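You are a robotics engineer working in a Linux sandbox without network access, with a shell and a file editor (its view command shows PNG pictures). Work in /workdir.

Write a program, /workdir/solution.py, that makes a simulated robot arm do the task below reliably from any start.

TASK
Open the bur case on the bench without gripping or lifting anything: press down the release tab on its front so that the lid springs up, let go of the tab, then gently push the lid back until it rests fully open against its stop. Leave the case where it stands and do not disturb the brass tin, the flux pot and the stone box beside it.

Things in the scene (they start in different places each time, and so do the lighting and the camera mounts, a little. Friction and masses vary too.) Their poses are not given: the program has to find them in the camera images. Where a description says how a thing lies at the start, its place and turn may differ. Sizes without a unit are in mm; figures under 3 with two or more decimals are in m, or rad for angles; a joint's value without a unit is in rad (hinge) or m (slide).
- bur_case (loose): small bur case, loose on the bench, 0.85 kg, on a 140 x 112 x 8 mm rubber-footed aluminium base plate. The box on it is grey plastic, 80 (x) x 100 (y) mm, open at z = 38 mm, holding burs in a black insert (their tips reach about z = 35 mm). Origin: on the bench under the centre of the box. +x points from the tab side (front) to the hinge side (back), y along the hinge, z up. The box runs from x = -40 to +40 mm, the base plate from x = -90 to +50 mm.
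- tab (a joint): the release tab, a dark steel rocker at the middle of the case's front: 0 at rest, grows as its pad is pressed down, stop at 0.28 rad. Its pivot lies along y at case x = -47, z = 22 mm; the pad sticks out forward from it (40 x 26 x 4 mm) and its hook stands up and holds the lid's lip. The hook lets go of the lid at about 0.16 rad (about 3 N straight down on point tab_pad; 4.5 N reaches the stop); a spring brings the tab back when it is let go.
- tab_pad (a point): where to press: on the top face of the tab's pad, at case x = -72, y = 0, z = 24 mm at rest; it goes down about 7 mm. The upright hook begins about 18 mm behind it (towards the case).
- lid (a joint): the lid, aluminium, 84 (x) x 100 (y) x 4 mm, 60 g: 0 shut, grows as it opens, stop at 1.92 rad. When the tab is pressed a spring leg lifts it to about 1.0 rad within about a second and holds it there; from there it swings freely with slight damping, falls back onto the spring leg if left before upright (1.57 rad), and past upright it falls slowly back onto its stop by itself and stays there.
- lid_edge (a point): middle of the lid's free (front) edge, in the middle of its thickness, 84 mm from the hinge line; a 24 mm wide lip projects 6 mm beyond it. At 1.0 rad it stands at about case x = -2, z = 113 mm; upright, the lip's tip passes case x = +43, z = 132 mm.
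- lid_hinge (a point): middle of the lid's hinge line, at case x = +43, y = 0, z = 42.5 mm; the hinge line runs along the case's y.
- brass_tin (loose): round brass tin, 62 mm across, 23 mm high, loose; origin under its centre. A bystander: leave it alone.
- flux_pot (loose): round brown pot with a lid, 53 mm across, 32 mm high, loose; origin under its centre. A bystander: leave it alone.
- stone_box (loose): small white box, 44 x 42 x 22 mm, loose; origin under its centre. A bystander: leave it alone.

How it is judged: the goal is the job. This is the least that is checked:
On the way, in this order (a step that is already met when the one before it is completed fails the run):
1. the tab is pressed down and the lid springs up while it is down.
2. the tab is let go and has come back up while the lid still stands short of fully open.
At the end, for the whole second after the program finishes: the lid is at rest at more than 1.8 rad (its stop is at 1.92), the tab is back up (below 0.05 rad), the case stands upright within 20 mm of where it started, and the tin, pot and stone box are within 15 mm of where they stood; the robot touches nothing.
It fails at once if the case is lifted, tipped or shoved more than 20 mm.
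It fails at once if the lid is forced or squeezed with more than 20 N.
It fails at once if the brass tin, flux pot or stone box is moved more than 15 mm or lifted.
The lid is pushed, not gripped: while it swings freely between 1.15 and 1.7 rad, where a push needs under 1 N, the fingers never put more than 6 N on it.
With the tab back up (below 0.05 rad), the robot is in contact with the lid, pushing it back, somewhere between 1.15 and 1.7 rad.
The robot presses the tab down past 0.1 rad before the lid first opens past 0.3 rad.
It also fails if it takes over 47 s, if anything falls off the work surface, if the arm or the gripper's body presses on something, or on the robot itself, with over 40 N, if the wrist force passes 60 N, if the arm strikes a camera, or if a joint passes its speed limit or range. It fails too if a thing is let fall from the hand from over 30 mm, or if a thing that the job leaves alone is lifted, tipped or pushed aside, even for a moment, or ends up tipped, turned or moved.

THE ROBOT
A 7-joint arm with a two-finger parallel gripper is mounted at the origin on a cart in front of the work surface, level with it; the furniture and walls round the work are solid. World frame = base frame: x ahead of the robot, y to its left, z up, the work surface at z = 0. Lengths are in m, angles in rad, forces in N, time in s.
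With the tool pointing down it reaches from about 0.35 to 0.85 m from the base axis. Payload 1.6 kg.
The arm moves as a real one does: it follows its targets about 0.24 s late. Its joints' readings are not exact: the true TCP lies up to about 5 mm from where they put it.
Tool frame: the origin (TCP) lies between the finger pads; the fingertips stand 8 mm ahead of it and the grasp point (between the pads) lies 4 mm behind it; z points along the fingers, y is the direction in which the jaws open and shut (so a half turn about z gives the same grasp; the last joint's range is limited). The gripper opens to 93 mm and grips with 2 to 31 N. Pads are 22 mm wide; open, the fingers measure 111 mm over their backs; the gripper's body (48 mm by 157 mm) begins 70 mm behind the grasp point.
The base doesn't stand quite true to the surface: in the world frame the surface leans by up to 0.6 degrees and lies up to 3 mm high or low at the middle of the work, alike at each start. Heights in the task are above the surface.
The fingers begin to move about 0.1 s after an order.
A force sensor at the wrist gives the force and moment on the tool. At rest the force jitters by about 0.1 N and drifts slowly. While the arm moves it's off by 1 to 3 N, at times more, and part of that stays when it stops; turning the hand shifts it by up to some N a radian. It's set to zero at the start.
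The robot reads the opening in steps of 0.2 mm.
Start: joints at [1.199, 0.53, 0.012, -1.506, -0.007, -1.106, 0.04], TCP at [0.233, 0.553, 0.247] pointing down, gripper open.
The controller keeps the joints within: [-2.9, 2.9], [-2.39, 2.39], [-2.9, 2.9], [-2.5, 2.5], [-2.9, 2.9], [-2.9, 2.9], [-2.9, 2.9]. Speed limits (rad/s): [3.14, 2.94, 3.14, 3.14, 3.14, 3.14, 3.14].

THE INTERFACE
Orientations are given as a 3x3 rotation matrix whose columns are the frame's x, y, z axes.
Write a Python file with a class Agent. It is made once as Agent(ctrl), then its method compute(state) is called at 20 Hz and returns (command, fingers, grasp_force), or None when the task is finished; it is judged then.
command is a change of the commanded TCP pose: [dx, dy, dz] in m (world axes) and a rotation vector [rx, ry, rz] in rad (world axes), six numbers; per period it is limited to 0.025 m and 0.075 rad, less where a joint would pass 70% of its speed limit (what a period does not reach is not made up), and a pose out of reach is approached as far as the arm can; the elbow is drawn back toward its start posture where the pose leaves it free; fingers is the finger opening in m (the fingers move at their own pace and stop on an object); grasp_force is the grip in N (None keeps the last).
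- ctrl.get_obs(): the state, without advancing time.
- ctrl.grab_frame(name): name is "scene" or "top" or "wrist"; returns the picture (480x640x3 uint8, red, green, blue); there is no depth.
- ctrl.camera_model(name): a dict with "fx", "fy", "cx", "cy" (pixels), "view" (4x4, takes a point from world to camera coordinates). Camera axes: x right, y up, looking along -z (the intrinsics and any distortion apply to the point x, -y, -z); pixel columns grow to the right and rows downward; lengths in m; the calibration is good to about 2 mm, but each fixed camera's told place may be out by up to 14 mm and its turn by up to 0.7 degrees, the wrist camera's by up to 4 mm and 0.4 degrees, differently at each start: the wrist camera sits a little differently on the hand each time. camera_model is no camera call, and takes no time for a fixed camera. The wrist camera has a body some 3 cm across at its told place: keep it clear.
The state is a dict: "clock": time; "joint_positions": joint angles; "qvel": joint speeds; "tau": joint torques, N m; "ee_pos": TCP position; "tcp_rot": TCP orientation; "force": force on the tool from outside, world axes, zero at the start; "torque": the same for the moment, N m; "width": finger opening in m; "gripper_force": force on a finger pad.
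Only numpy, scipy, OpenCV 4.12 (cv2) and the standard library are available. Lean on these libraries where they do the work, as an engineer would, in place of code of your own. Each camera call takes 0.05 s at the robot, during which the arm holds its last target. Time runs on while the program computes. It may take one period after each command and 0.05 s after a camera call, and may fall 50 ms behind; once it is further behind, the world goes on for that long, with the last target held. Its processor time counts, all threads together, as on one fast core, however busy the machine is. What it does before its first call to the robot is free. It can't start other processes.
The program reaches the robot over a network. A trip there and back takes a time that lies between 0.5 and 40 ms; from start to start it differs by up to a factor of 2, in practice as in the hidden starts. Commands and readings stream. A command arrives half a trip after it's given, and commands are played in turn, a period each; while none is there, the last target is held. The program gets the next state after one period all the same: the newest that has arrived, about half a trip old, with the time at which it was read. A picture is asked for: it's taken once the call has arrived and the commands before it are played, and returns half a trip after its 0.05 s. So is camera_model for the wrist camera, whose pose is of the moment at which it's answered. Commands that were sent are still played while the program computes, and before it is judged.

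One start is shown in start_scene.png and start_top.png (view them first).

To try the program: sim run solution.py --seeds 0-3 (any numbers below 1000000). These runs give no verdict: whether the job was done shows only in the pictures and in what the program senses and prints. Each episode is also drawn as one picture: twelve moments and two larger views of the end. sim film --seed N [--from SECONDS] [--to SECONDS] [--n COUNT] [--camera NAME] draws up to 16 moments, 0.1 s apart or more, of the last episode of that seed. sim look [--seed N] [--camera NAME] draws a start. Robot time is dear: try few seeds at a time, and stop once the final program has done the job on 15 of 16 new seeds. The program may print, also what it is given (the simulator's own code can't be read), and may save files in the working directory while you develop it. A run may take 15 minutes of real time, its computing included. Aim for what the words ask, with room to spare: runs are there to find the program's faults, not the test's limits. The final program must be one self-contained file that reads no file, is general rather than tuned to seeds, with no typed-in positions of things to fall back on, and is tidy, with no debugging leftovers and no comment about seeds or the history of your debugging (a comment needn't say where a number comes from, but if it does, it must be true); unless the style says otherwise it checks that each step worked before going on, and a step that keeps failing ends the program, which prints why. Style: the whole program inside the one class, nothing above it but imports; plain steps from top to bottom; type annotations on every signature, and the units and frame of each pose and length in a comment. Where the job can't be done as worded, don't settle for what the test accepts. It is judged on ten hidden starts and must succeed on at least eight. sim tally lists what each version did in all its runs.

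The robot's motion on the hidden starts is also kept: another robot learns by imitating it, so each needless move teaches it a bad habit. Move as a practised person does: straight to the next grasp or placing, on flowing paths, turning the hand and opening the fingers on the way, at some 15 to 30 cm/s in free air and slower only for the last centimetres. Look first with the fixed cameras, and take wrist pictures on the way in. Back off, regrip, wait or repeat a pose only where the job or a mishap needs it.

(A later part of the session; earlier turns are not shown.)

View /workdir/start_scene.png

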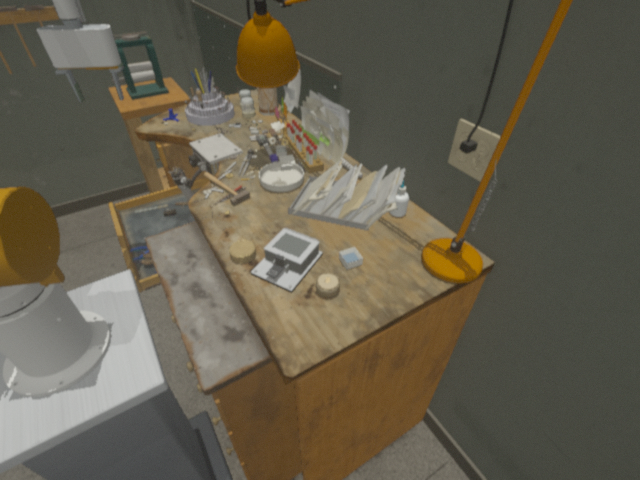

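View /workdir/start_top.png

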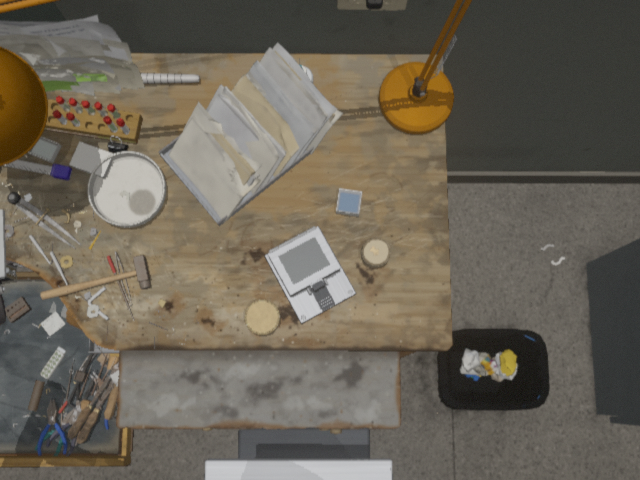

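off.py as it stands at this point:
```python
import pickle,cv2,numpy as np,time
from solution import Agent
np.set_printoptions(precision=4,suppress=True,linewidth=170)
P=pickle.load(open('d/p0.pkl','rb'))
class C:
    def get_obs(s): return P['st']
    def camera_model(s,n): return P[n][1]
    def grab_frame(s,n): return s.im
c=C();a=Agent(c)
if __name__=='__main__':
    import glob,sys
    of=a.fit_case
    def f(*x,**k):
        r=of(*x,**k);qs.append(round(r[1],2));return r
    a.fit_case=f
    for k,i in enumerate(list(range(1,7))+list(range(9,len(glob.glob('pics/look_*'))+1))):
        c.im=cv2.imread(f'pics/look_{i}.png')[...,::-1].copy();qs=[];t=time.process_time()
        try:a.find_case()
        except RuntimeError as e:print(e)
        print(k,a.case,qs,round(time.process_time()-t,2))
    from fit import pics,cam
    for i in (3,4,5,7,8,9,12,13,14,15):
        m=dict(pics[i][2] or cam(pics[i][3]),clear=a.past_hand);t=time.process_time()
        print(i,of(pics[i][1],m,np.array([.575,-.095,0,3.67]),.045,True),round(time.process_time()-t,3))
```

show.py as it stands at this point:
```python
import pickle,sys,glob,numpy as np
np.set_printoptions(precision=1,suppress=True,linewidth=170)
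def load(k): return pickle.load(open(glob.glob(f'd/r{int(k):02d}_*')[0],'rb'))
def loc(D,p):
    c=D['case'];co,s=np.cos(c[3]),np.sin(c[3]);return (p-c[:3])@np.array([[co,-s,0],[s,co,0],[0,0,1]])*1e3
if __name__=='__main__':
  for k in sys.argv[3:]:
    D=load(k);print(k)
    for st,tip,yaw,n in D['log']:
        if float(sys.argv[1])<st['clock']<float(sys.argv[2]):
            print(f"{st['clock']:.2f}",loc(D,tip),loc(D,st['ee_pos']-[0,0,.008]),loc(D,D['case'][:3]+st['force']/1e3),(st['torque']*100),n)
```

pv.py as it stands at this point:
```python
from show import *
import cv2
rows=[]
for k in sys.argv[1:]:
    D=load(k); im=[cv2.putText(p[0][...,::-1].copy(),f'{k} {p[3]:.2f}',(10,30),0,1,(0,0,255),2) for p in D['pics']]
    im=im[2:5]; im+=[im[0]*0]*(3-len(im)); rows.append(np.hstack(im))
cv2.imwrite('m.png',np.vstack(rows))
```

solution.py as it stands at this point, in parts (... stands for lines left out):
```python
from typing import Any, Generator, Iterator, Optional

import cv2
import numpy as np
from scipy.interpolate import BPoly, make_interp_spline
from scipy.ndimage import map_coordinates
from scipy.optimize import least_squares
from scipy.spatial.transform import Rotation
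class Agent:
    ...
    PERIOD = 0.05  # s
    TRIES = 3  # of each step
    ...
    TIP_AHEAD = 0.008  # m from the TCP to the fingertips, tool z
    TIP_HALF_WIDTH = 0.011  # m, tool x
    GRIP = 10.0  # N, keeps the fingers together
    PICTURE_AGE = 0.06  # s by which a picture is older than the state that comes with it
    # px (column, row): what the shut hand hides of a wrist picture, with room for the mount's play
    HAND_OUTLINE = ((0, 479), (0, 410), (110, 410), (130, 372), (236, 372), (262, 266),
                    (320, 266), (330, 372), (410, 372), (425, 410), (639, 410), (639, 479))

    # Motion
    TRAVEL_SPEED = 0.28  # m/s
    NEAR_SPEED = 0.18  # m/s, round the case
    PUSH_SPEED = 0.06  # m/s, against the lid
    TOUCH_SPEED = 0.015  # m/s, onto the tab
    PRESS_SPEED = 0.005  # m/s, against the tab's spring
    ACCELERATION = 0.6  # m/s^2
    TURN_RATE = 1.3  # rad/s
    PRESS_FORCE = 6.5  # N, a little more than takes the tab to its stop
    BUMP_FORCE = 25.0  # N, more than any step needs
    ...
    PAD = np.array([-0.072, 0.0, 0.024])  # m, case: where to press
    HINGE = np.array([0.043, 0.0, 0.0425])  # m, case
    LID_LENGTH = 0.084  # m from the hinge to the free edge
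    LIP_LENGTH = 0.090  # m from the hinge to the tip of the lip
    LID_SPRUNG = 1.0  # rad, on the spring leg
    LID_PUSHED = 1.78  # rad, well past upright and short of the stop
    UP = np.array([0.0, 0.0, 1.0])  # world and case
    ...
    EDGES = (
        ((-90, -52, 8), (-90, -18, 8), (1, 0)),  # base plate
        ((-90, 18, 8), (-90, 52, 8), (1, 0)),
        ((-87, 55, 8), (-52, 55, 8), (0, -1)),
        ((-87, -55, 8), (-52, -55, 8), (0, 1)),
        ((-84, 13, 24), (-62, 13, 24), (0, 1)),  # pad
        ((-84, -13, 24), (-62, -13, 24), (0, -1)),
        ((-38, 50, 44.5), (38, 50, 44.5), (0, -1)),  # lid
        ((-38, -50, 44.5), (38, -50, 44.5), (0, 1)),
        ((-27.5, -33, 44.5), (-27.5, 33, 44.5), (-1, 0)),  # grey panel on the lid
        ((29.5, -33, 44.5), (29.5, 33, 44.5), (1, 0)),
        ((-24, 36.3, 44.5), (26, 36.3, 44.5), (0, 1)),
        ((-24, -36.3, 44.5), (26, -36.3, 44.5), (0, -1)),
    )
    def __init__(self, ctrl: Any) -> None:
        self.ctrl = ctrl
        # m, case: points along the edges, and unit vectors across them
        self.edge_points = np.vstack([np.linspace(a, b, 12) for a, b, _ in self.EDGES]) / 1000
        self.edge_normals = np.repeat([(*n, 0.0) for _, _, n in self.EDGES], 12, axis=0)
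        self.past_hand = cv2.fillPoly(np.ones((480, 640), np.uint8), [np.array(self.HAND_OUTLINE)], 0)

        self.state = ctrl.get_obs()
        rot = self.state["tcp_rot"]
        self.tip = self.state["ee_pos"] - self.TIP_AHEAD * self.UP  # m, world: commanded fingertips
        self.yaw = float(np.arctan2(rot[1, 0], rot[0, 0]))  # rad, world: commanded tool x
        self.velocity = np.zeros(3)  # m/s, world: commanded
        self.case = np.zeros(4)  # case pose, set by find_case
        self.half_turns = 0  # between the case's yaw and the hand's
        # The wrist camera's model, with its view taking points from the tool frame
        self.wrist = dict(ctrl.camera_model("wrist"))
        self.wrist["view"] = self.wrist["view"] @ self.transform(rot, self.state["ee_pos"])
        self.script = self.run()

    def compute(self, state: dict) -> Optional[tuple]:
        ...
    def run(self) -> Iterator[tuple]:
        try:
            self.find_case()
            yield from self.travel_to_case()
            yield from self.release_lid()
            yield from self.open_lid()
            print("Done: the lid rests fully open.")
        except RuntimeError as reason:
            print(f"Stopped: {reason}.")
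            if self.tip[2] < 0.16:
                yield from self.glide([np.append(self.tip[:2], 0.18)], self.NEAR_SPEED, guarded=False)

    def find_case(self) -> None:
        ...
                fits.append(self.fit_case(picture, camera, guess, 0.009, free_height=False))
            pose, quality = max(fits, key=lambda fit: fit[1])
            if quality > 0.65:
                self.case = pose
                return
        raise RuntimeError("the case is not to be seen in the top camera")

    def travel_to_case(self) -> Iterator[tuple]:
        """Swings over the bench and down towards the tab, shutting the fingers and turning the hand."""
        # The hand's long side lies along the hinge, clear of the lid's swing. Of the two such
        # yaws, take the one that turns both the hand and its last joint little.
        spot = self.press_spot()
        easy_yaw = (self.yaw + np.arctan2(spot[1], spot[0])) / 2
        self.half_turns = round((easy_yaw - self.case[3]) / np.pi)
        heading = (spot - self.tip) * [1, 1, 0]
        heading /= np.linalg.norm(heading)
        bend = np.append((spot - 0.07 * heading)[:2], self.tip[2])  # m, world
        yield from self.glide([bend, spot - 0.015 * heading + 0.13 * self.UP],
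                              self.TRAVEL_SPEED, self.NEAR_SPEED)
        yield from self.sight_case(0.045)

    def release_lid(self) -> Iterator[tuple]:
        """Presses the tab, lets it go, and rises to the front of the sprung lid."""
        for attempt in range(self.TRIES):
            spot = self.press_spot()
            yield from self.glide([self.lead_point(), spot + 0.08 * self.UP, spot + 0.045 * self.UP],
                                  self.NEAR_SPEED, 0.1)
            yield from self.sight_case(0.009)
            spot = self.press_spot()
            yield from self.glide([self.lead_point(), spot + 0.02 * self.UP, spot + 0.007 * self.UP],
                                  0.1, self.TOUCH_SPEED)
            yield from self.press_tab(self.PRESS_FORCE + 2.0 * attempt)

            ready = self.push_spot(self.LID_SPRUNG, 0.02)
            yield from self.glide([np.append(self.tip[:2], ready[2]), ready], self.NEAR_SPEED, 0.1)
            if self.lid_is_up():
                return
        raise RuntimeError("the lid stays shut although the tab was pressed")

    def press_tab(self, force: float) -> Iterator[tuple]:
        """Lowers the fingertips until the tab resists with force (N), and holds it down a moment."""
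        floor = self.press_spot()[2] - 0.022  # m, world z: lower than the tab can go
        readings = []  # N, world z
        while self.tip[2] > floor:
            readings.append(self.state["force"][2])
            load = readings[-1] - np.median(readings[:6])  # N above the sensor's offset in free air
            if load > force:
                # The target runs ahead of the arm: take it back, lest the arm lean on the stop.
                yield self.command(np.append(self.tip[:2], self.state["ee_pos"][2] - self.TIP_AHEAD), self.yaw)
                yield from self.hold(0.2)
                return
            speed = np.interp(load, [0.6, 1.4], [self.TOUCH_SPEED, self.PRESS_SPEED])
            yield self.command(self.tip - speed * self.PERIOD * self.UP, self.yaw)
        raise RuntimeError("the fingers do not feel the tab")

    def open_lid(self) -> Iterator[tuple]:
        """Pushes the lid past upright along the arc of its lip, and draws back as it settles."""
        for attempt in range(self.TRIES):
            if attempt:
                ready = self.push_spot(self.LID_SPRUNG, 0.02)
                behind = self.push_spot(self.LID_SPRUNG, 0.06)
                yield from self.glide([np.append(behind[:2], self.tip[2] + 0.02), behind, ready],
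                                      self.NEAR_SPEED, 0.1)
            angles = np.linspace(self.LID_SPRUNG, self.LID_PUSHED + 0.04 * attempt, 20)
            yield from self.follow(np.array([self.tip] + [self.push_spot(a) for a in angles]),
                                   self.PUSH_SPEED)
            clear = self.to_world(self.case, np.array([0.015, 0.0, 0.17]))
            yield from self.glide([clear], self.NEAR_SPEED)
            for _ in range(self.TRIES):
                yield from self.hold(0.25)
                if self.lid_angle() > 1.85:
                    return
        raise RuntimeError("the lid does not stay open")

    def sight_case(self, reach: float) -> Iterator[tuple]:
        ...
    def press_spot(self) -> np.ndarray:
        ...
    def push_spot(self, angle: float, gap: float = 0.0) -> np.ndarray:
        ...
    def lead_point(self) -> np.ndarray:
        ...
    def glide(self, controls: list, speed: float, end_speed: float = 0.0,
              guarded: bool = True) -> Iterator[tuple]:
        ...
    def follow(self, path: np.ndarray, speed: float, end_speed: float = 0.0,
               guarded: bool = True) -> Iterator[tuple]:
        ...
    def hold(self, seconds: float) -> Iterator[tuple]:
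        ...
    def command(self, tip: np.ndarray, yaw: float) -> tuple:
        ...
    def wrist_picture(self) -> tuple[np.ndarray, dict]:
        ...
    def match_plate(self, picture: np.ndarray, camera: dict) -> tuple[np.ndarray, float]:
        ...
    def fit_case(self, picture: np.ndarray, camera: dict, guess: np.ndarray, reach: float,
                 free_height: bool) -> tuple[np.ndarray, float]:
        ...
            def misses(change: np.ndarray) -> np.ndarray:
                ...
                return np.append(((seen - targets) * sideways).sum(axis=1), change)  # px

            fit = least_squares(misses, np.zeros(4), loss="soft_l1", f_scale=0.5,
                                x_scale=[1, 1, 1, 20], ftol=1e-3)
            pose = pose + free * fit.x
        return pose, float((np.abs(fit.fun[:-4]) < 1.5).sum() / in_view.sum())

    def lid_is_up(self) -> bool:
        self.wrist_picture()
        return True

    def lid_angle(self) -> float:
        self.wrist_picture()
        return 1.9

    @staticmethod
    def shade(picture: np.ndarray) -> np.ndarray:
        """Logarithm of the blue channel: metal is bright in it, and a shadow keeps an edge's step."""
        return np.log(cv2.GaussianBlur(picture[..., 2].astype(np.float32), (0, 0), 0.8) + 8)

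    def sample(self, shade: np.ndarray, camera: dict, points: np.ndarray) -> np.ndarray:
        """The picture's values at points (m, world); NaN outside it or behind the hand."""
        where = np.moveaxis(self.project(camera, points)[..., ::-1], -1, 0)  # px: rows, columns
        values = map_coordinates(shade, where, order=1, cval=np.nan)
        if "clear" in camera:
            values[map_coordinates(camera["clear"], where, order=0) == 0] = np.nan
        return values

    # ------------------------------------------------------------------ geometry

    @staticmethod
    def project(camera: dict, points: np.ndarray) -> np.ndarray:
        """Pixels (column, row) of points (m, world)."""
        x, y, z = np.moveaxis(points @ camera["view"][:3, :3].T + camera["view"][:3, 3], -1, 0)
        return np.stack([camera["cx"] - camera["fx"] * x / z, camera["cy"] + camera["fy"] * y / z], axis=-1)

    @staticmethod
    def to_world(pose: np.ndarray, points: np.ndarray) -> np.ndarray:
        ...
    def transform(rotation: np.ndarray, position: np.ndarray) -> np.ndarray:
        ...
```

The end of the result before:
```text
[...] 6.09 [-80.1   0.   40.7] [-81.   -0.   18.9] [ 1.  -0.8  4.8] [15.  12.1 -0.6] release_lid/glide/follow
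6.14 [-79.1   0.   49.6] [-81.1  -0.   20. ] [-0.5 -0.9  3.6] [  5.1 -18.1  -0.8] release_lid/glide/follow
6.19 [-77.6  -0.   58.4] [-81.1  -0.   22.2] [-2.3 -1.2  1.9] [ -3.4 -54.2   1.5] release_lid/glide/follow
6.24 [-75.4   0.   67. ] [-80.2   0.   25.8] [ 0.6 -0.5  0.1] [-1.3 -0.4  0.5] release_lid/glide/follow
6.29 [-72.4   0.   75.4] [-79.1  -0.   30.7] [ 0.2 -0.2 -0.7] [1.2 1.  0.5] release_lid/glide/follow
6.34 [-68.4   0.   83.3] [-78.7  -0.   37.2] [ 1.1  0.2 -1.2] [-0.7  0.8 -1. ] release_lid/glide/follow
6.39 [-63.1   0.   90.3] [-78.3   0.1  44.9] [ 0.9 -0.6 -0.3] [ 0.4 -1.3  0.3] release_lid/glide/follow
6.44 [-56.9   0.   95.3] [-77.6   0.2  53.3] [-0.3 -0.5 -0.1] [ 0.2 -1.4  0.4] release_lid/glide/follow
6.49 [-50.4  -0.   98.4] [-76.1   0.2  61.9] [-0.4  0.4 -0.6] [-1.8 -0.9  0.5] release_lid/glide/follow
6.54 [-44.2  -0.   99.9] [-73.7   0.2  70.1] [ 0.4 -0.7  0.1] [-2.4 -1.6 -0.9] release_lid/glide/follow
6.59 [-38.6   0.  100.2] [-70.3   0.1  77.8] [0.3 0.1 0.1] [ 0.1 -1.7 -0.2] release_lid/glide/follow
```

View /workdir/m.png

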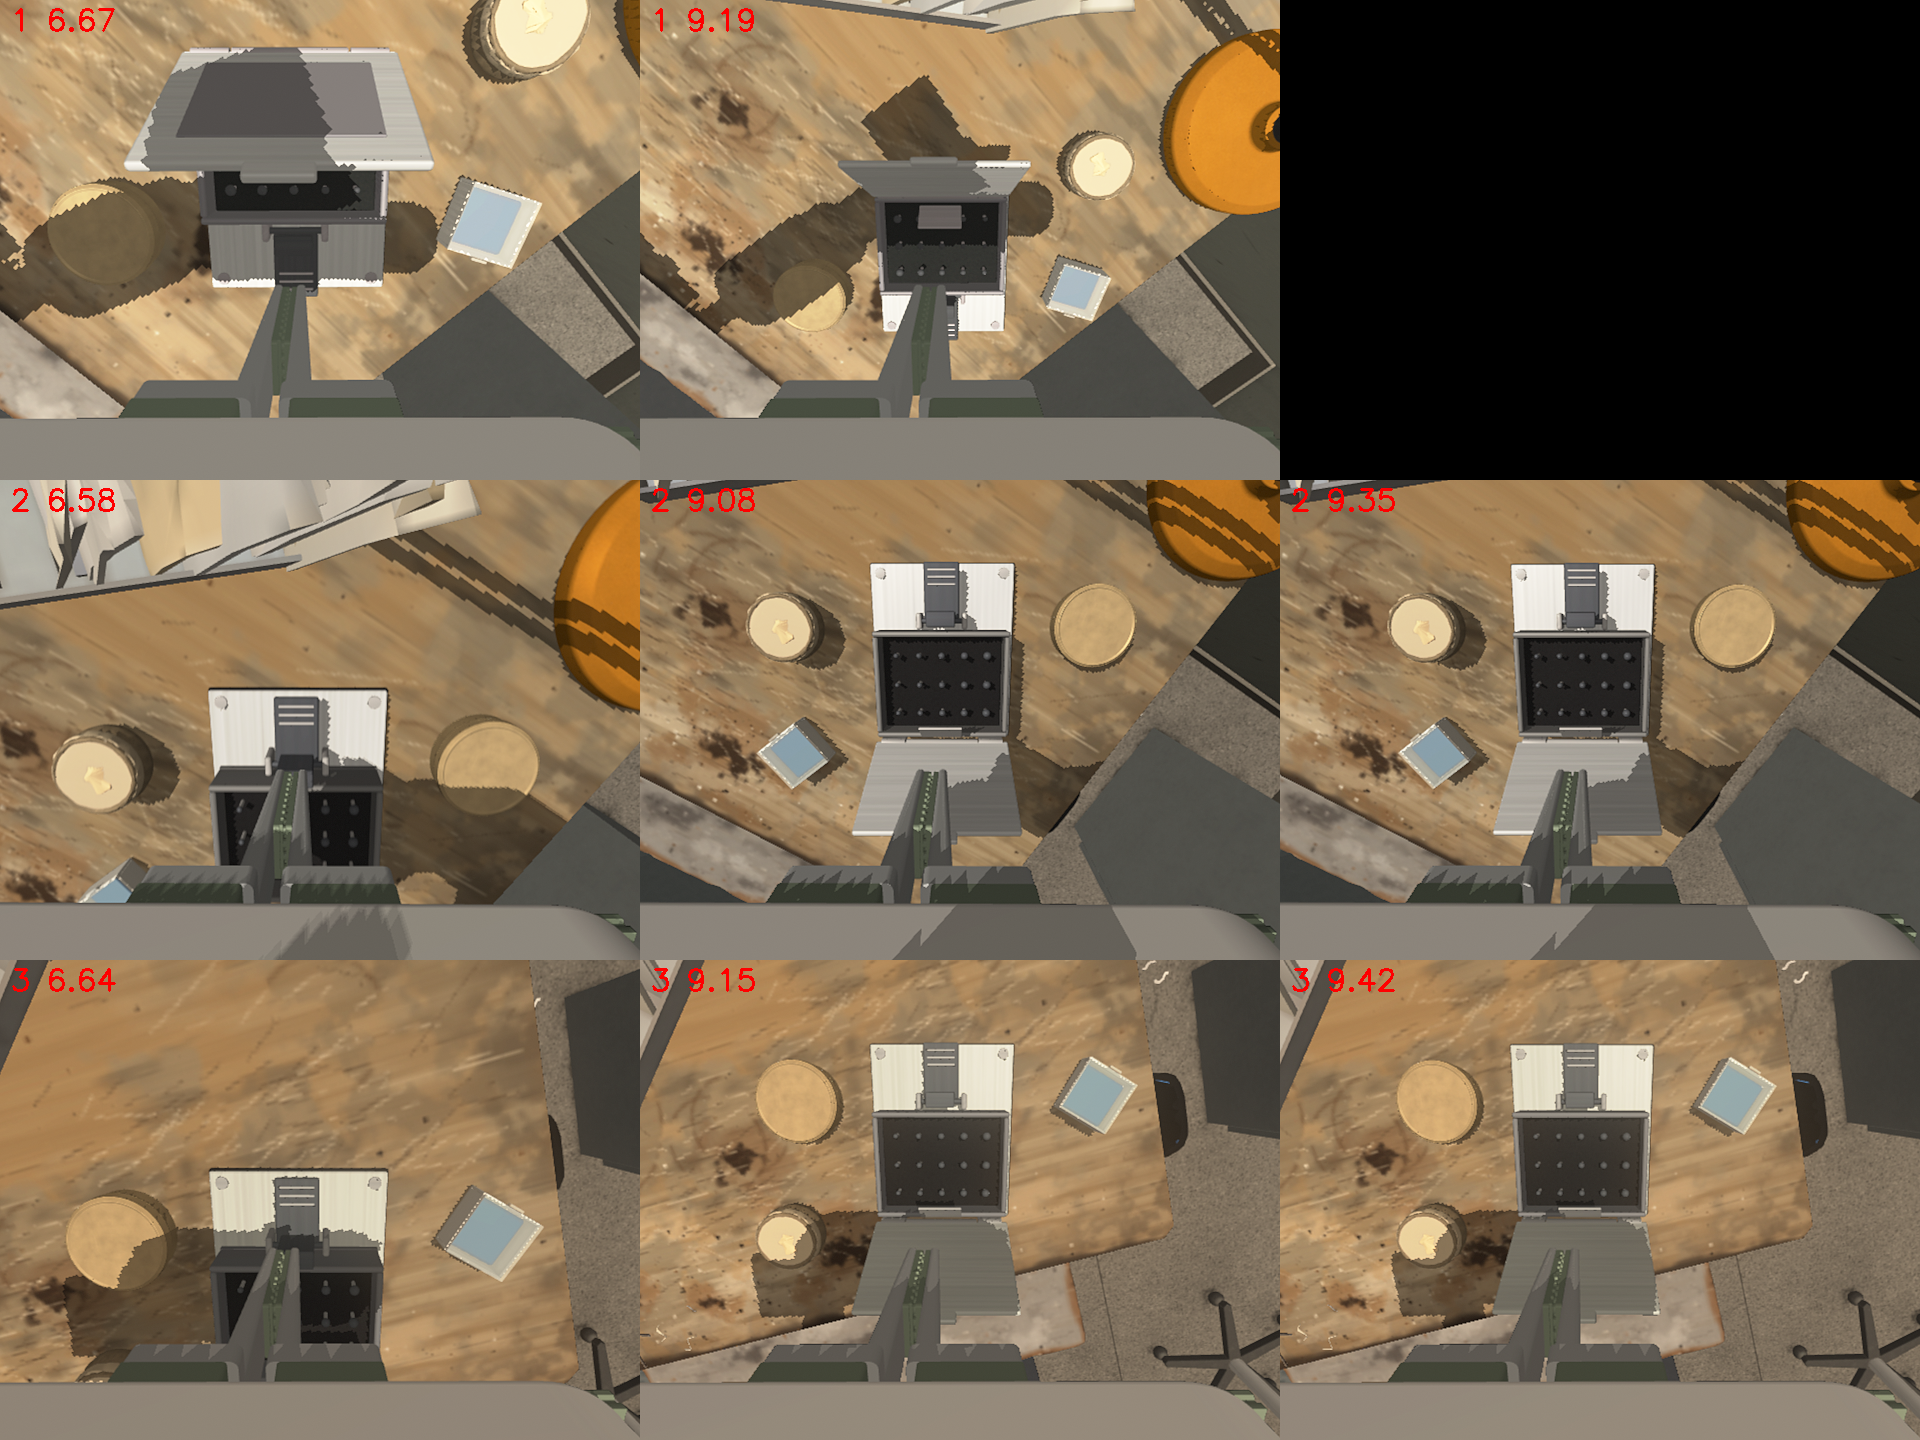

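```bash
cd /workdir; python3 - <<'E'
s=open('solution.py').read()
a=s.index('    def lid_is_up'); b=s.index('    @staticmethod\n    def shade')
s=s[:a]+'''    def lid_is_shut(self, picture: np.ndarray, camera: dict) -> bool:
        """Whether the outline of the lid's panel still shows where the shut lid has it."""
        shade = self.shade(picture)
        panel = slice(-4 * self.EDGE_SAMPLES, None)
        bright, dark = (self.sample(shade, camera, self.to_world(
            self.case, self.edge_points[panel] + side * self.edge_normals[panel])) for side in (0.004, -0.004))
        contrast = (bright - dark)[~np.isnan(bright - dark)]
        return bool(np.sum((contrast > 0.2) & (contrast < 0.9)) > 0.6 * contrast.size)

    def lid_angle(self, picture: np.ndarray, camera: dict) -> float:
        """The angle (rad) at which the raised lid's outline best follows the picture's edges."""
        colours = np.log(cv2.GaussianBlur(picture.astype(np.float32), (0, 0), 1.2) + 8)
        slopes = np.stack([cv2.Sobel(colours, -1, *axis) / 8 for axis in ((1, 0), (0, 1))], axis=-1)
        # m (from the hinge, along it): up one side of the lid, over its free edge, down the other
        corners = [(0.03, -0.05), (self.LID_LENGTH, -0.05), (self.LID_LENGTH, 0.05), (0.03, 0.05)]
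        outline = np.vstack([np.linspace(a, b, 25, endpoint=False) for a, b in zip(corners, corners[1:])])
        angles = np.arange(0.7, 2.1, 0.01)
        scores = []
        for angle in angles:
            lid_axes = np.array([[-np.cos(angle), 0.0, np.sin(angle)], [0.0, 1.0, 0.0]])  # case
            pixels = self.project(camera, self.to_world(self.case, self.HINGE + outline @ lid_axes))
            across = np.gradient(pixels, axis=0)[:, ::-1] * [1, -1]
            across /= np.linalg.norm(across, axis=1, keepdims=True)
            columns, rows = np.clip(np.round(pixels), 0, [639, 479]).astype(int).T
            strength = np.abs(np.einsum("ncd,nd->nc", slopes[rows, columns], across)).max(axis=1)
            in_view = camera["clear"][rows, columns]
            scores.append(np.sum(np.minimum(strength, 0.1) * in_view) / (in_view.sum() + 10))
        return float(angles[np.argmax(scores)])

'''+s[b:]
s=s.replace("if self.lid_is_up():","if not self.lid_is_shut(*self.wrist_picture()):")
s=s.replace("self.lid_angle() > 1.85","self.lid_angle(*self.wrist_picture()) > 1.82")
s=s.replace("self.LID_PUSHED + 0.04 * attempt","self.LID_PUSHED")
s=s.replace("np.linspace(a, b, 12) for a, b, _ in self.EDGES]","np.linspace(a, b, self.EDGE_SAMPLES) for a, b, _ in self.EDGES]").replace("self.EDGES], 12, axis=0)","self.EDGES], self.EDGE_SAMPLES, axis=0)")
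s=s.replace("""(0, -1)),
    )
""","""(0, -1)),
    )
    EDGE_SAMPLES = 12  # points on each edge
""")
s=s.replace('''                yield self.command(np.append(self.tip[:2], self.state["ee_pos"][2] - self.TIP_AHEAD), self.yaw)
''','''                height = self.state["ee_pos"][2] - self.TIP_AHEAD + 0.0005  # m, world
                yield self.command(np.append(self.tip[:2], height), self.yaw)
''')
open('solution.py','w').write(s)
E
cat > chk.py <<'E'
import sys,time,numpy as np
from off import a
from show import load
import solution,inspect,textwrap
src=open('solution.py').read().replace("return float(angles[np.argmax(scores)])","S=np.array(scores);k=S.argmax();return round(angles[k],2),round(S[k],3),round(S[abs(angles-angles[k])>.15].max(),3)").replace("return bool(np.sum((contrast > 0.2) & (contrast < 0.9)) > 0.6 * contrast.size)","return round(np.mean((contrast > 0.2) & (contrast < 0.9)),2),contrast.size")
ns={};exec(src,ns);a.__class__=ns['Agent']
for k in sys.argv[1:]:
    D=load(k);a.case=D['case'];P=D['pics'];t=time.process_time()
    print(k,D['ht']%2,'shut',[tuple(map(float,a.lid_is_shut(*p[:2]))) for p in P[1:3]],'angle',[tuple(map(float,a.lid_angle(*p[:2]))) for p in P[2:]])
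E
python3 chk.py 1 2 3; sim film --seed 1 --from 5.9 --to 10.4 --n 16 --camera scene
```

```text
1 0 shut [(0.44, 48.0), (0.33, 48.0)] angle [(1.0, 0.062, 0.026), (1.93, 0.064, 0.038)]
2 1 shut [(1.0, 6.0), (0.17, 12.0)] angle [(0.7, 0.0, 0.0), (1.87, 0.078, 0.044), (1.87, 0.079, 0.044), (1.88, 0.077, 0.045), (1.88, 0.077, 0.045), (1.87, 0.079, 0.044)]
3 1 shut [(0.89, 9.0), (0.45, 11.0)] angle [(0.7, 0.0, 0.0), (1.88, 0.063, 0.032), (1.88, 0.059, 0.033), (1.87, 0.058, 0.033), (1.88, 0.059, 0.032), (1.88, 0.058, 0.034)]
picture: /workdir/pics/part_0_1.png
```

```bash
cd /workdir; python3 - <<'E'
from show import *
from off import a
import cv2
rows=[]
for k in (1,2,3):
    D=load(k);r=[]
    for p in D['pics'][:3]:
        im=p[0][...,::-1].copy();im[a.past_hand==0]//=2
        for u in a.project(p[1],a.to_world(D['case'],a.edge_points)): cv2.circle(im,tuple(np.round(u).astype(int)),1,(0,0,255),-1)
        r.append(im)
    rows.append(np.hstack(r))
cv2.imwrite('m.png',np.vstack(rows))
E
```

View /workdir/m.png

View /workdir/pics/part_0_1.png

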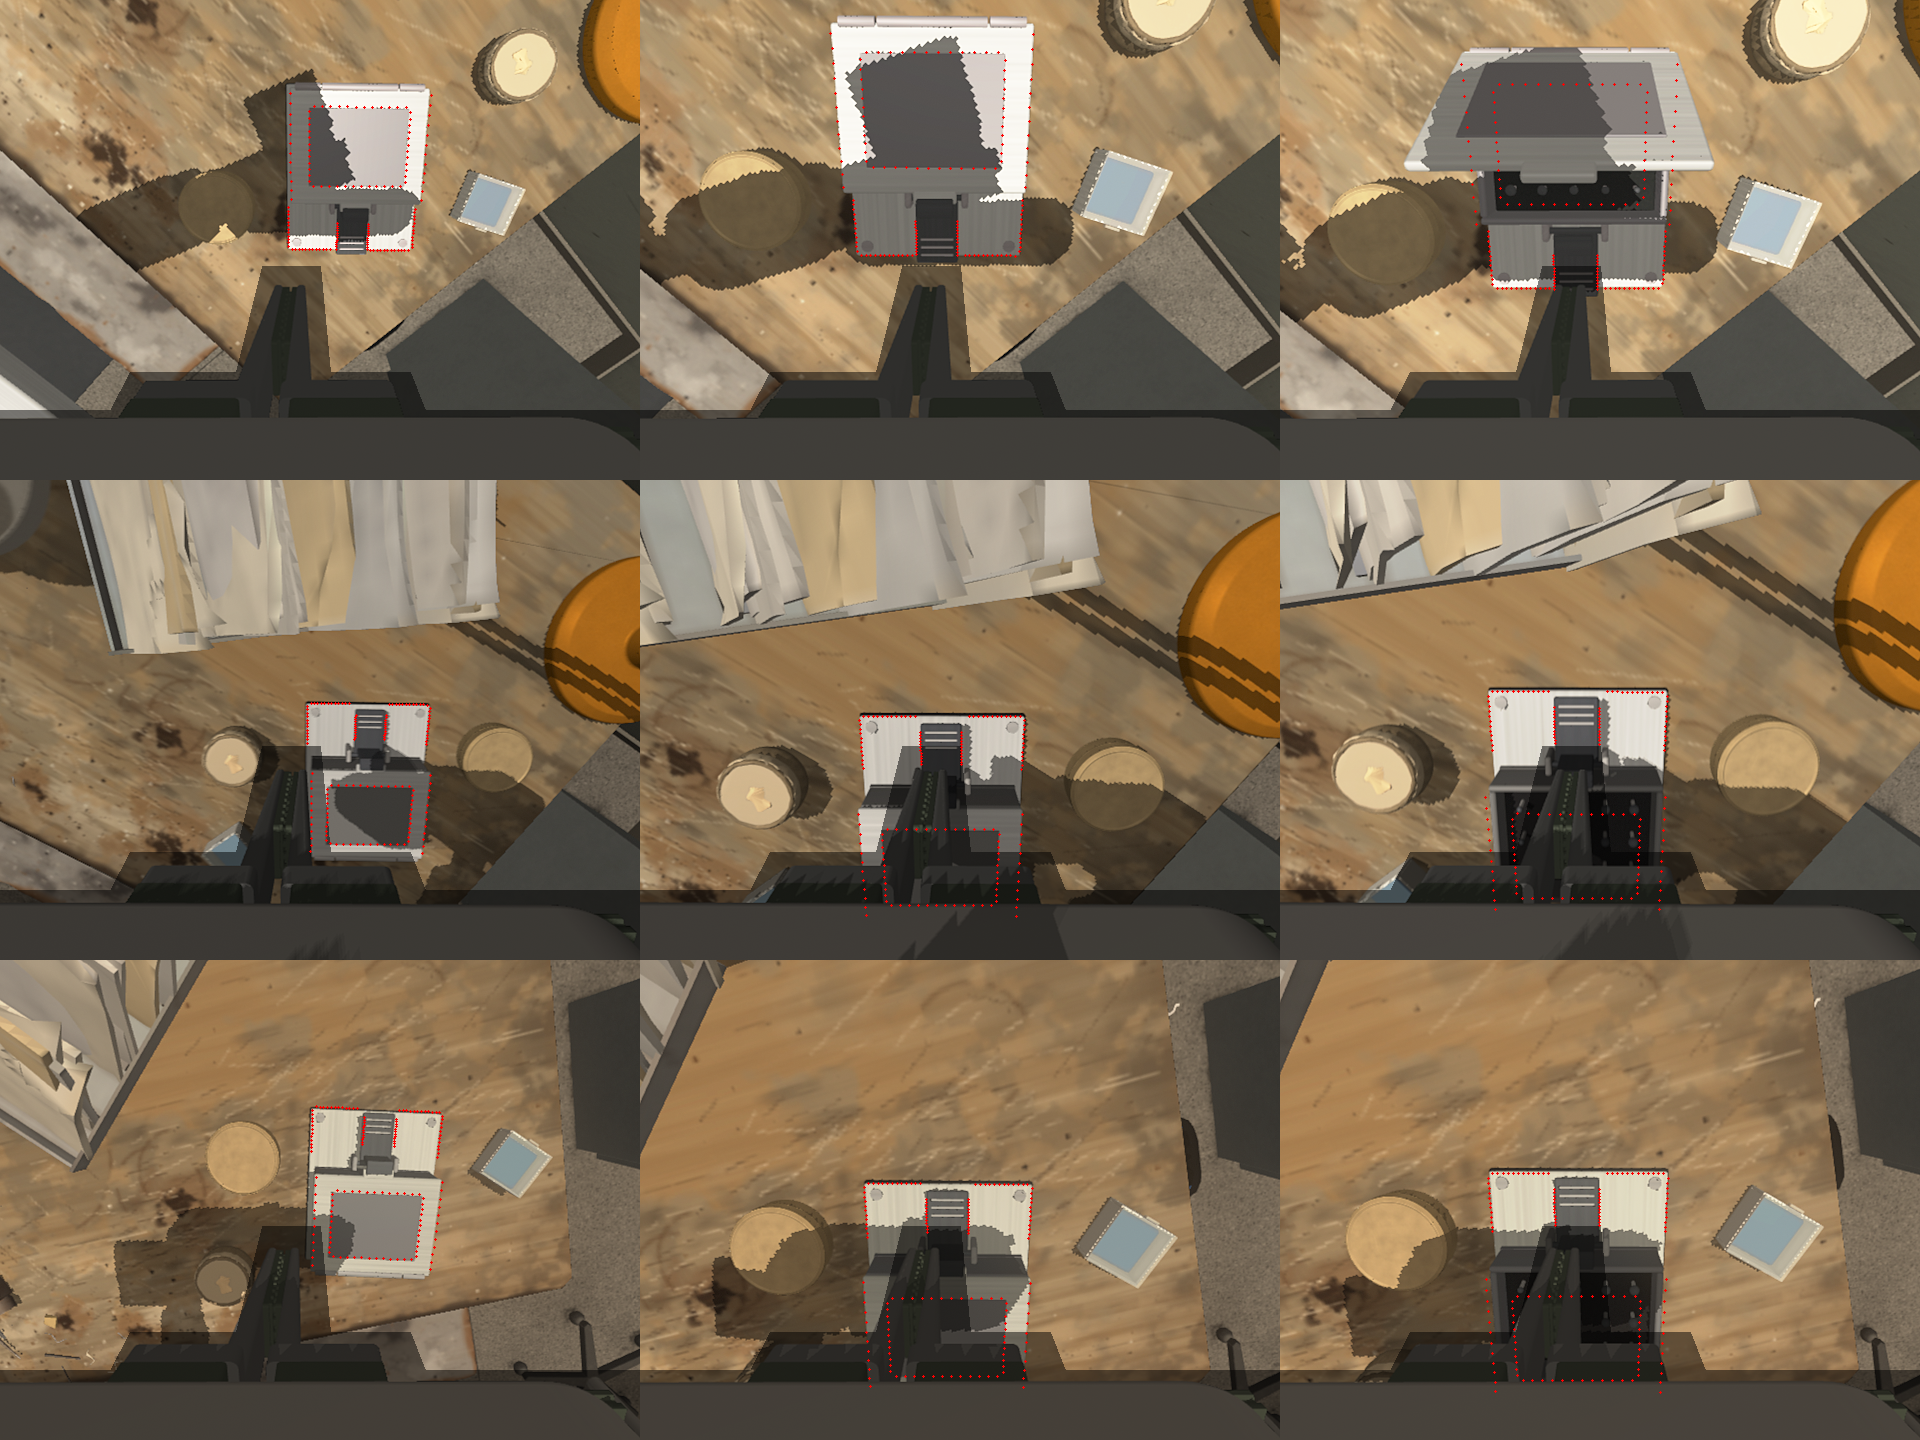

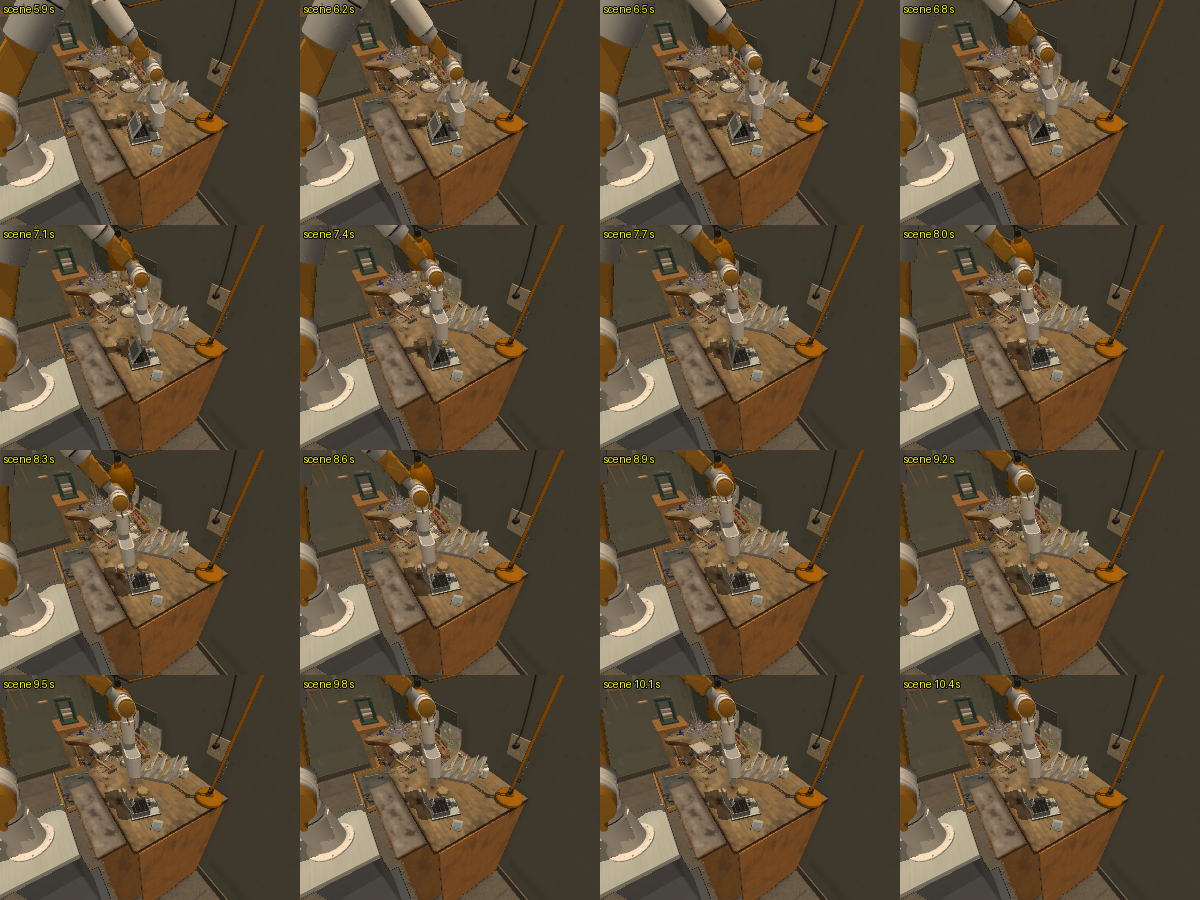

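```bash
cd /workdir; python3 - <<'E'
s=open('solution.py').read()
a=s.index('    def lid_is_shut'); b=s.index('    def lid_angle')
s=s[:a]+'''    def insert_shows(self, picture: np.ndarray, camera: dict) -> bool:
        """Whether the black insert shows where the shut lid has its bright front border."""
        shade = self.shade(picture)
        border = np.linspace([-0.031, -0.04, 0.0445], [-0.031, 0.04, 0.0445], 40)  # m, case
        plate = np.mgrid[-0.085:-0.05:0.005, -0.05:0.051:0.005, 0.008:0.009].reshape(3, -1).T  # m, case
        dark = np.nanpercentile(self.sample(shade, camera, self.to_world(self.case, border)), 30)
        bright = np.nanpercentile(self.sample(shade, camera, self.to_world(self.case, plate)), 90)
        return bool(np.exp(dark - bright) < 0.33)  # darker than metal gets in shadow

'''+s[b:]
s=s.replace("> 1.82","> 1.8")
s=s.replace("self.EDGE_SAMPLES) for","12) for").replace("self.EDGES], self.EDGE_SAMPLES,","self.EDGES], 12,").replace("    EDGE_SAMPLES = 12  # points on each edge\n","")
a=s.index('    def travel_to_case'); b=s.index('    def press_tab')
s=s[:a]+'''    def travel_to_tab(self) -> Iterator[tuple]:
        """Swings over the bench and down towards the tab, shutting the fingers, turning the hand
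        and taking two wrist pictures on the way."""
        # The hand's long side lies along the hinge, clear of the lid's swing. Of the two such
        # yaws, take the one that turns both the hand and its last joint little.
        spot = self.press_spot()
        easy_yaw = (self.yaw + np.arctan2(spot[1], spot[0])) / 2  # rad, world
        self.half_turns = round((easy_yaw - self.case[3]) / np.pi)
        heading = (spot - self.tip) * [1, 1, 0]
        heading /= np.linalg.norm(heading)
        bend = np.append((spot - 0.07 * heading)[:2], self.tip[2])  # m, world
        yield from self.glide([bend, spot - 0.015 * heading + 0.13 * self.UP],
                              self.TRAVEL_SPEED, self.NEAR_SPEED)
        yield from self.sight_case(0.045)

        spot = self.press_spot()
        yield from self.glide([self.lead_point(), spot + 0.08 * self.UP, spot + 0.045 * self.UP],
                              self.NEAR_SPEED, self.CLOSING_SPEED)
        yield from self.sight_case(0.009)

    def release_lid(self) -> Iterator[tuple]:
        """Presses the tab, lets it go, and rises to the front of the sprung lid."""
        spot = self.press_spot()
        ready = self.push_spot(self.LID_SPRUNG, 0.02)
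        for attempt in range(self.TRIES):
            above = np.append(spot[:2], max(spot[2] + 0.02, self.tip[2] - 0.025))  # m, world
            yield from self.glide([above, spot + 0.007 * self.UP], self.CLOSING_SPEED, self.TOUCH_SPEED)
            yield from self.press_tab(self.PRESS_FORCE + 2.0 * attempt)
            yield from self.glide([np.append(spot[:2], ready[2]), ready], self.NEAR_SPEED, self.CLOSING_SPEED)
            if self.insert_shows(*self.wrist_picture()):
                return
        raise RuntimeError("the lid stays shut although the tab was pressed")

'''+s[b:]
s=s.replace("self.travel_to_case()","self.travel_to_tab()").replace("self.NEAR_SPEED, 0.1)","self.NEAR_SPEED, self.CLOSING_SPEED)")
s=s.replace("    PUSH_SPEED =","    CLOSING_SPEED = 0.1  # m/s, over the last centimetres\n    PUSH_SPEED =")
s=s.replace("from typing import Any, Generator, Iterator","from typing import Any, Iterator")
open('solution.py','w').write(s)
E
cat > chk.py <<'E'
import sys,time,numpy as np
from off import a
from show import load,loc
src=open('solution.py').read().replace("return float(angles[np.argmax(scores)])","S=np.array(scores);k=S.argmax();return round(angles[k],2),round(S[k],3),round(S[abs(angles-angles[k])>.15].max(),3)").replace("return bool(np.exp(dark - bright) < 0.33)","return round(float(np.exp(dark-bright)),2)")
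ns={};exec(src,ns);a.__class__=ns['Agent']
for k in sys.argv[1:]:
    D=load(k);a.case=D['case'];P=D['pics'];L=D['log']
    pr=[l[0] for l in L if 'press_tab' in l[3]];f0=np.median([s['force'][2] for s in pr[:6]])
    zc=[loc(D,s['ee_pos'])[2]-8 for s in pr if s['force'][2]-f0>1.2]
    pu=[l[0]['force'] for l in L if l[3].endswith('open_lid/follow')]
    pu=np.linalg.norm(pu-np.median(pu[:6],axis=0),axis=1).max()
    print(k,'h',D['ht']%2,'yaw',int(np.degrees(D['case'][3])%360),'n',len(P),'shut',[a.insert_shows(*p[:2]) for p in P[:3]],'angle',tuple(map(float,a.lid_angle(*P[-1][:2]))),'touch %.1f travel %.1f push %.1f'%(zc[0],zc[0]-min(zc),pu))
E
python3 chk.py 1 2 3; cat solution.py dbg_tail.py > dbg.py; sim run dbg.py --seeds 20,23,7,9
```

```text
1 h 0 yaw 46 n 4 shut [0.45, 0.99, 0.46] angle (1.93, 0.064, 0.038) touch 22.2 travel 7.1 push 1.4
2 h 1 yaw 211 n 8 shut [0.53, 0.53, 0.12] angle (1.87, 0.079, 0.044) touch 26.1 travel 5.5 push 1.3
3 h 1 yaw 163 n 8 shut [0.93, 0.54, 0.16] angle (1.88, 0.058, 0.034) touch 24.4 travel 6.2 push 1.4
seed 20: ran (11.23 s, 0.16 s of it while the program computed)
  peaks (forces smoothed over 0.04 s; joint_speed as a share of its limit): {'wrist_N': 10.93, 'joint_speed': 0.32}
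  printed:
    Done: the lid rests fully open.
    r04_1615_1769 half 0 q7 -2.02 [([0.5058, -0.1535, 0.0, 1.7754], 0.94), ([0.5039, -0.1424, -0.0022, 1.7701], 0.99), ([0.5048, -0.1436, -0.0021, 1.7694], 0.98)]
seed 23: ran (10.65 s, 0.2 s of it while the program computed)
  peaks (forces smoothed over 0.04 s; joint_speed as a share of its limit): {'wrist_N': 11.63, 'joint_speed': 0.17}
  printed:
    Done: the lid rests fully open.
    r05_1618_4107 half 1 q7 -1.11 [([0.5295, -0.0671, 0.0, 4.1053], 0.99), ([0.5249, -0.0624, -0.0005, 4.1127], 1.0), ([0.5261, -0.0631, 0.0012, 4.1074], 1.0)]
seed 7: ran (10.64 s, 0.21 s of it while the program computed)
  peaks (forces smoothed over 0.04 s; joint_speed as a share of its limit): {'wrist_N': 10.28, 'joint_speed': 0.23}
  printed:
    Done: the lid rests fully open.
    r06_1620_4550 half 1 q7 -1.6 [([0.607, -0.1182, 0.0, 4.5624], 0.98), ([0.5997, -0.1246, -0.0026, 4.5552], 1.0), ([0.5997, -0.1242, -0.0028, 4.5507], 0.97)]
seed 9: ran (10.89 s, 0.16 s of it while the program computed)
  peaks (forces smoothed over 0.04 s; joint_speed as a share of its limit): {'wrist_N': 12.22, 'joint_speed': 0.16}
  printed:
    Done: the lid rests fully open.
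    r07_1616_3561 half 1 q7 -0.64 [([0.6003, -0.1208, 0.0, 3.5689], 0.96), ([0.5838, -0.1323, -0.004, 3.5696], 0.94), ([0.5833, -0.131, -0.0026, 3.5616], 1.0)]
seed 7 drawn, picture: /workdir/pics/film_10_7.png
seed 9 drawn, picture: /workdir/pics/film_10_9.png
seed 20 drawn, picture: /workdir/pics/film_10_20.png
seed 23 drawn, picture: /workdir/pics/film_10_23.png
4 run
```

```bash
cd /workdir; python3 - <<'E'
s=open('solution.py').read()
s=s.replace("if self.insert_shows(*self.wrist_picture()):","if self.lid_is_up(*self.wrist_picture()):")
s=s.replace('''    def insert_shows(self, picture: np.ndarray, camera: dict) -> bool:
        """Whether the black insert shows where the shut lid has its bright front border."""
''','''    def lid_is_up(self, picture: np.ndarray, camera: dict) -> bool:
        """Whether a wrist picture taken in front of the case shows that the lid has sprung."""
        if self.half_turns % 2 == 0:  # the camera is on the case's side of the hand and sees the lid
            return self.lid_angle(picture, camera) > 0.6
        # The hand hides the lid: look for the black insert where the shut lid has its bright border.
''')
s=s.replace("np.arange(0.7, 2.1, 0.01)","np.arange(0.0, 2.1, 0.015)").replace("the raised lid's outline","the lid's outline")
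open('solution.py','w').write(s)
s=open('chk.py').read()
s=s.replace("a.insert_shows(*p[:2])","a.lid_is_up(*p[:2])").replace("a.case=D['case'];","a.case=D['case'];a.half_turns=D['ht'];").replace("ns={};","src=src.replace('self.lid_angle(picture, camera) > 0.6','tuple(map(float,self.lid_angle(picture, camera)))');ns={};")
open('chk.py','w').write(s)
E
python3 chk.py 1 2 3 4 5 6 7; python3 pv.py 4 5 6
```

View /workdir/pics/film_10_7.png

```text
1 h 0 yaw 46 n 4 shut [(1.5, 0.052, 0.044), (0.03, 0.069, 0.026), (0.99, 0.061, 0.025)] angle (1.9, 0.067, 0.056) touch 22.2 travel 7.1 push 1.4
2 h 1 yaw 211 n 8 shut [0.53, 0.53, 0.12] angle (1.88, 0.078, 0.074) touch 26.1 travel 5.5 push 1.3
3 h 1 yaw 163 n 8 shut [0.93, 0.54, 0.16] angle (0.0, 0.072, 0.058) touch 24.4 travel 6.2 push 1.4
4 h 0 yaw 101 n 4 shut [(0.06, 0.069, 0.053), (0.03, 0.075, 0.043), (0.99, 0.041, 0.028)] angle (1.89, 0.065, 0.062) touch 25.3 travel 7.7 push 1.5
5 h 1 yaw 235 n 4 shut [0.85, 0.86, 0.14] angle (1.89, 0.086, 0.063) touch 20.6 travel 6.3 push 1.5
6 h 1 yaw 260 n 4 shut [1.06, 1.14, 0.29] angle (0.0, 0.076, 0.075) touch 24.4 travel 6.2 push 1.7
7 h 1 yaw 204 n 4 shut [0.65, 0.66, 0.19] angle (1.88, 0.073, 0.066) touch 24.4 travel 6.8 push 1.2
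```

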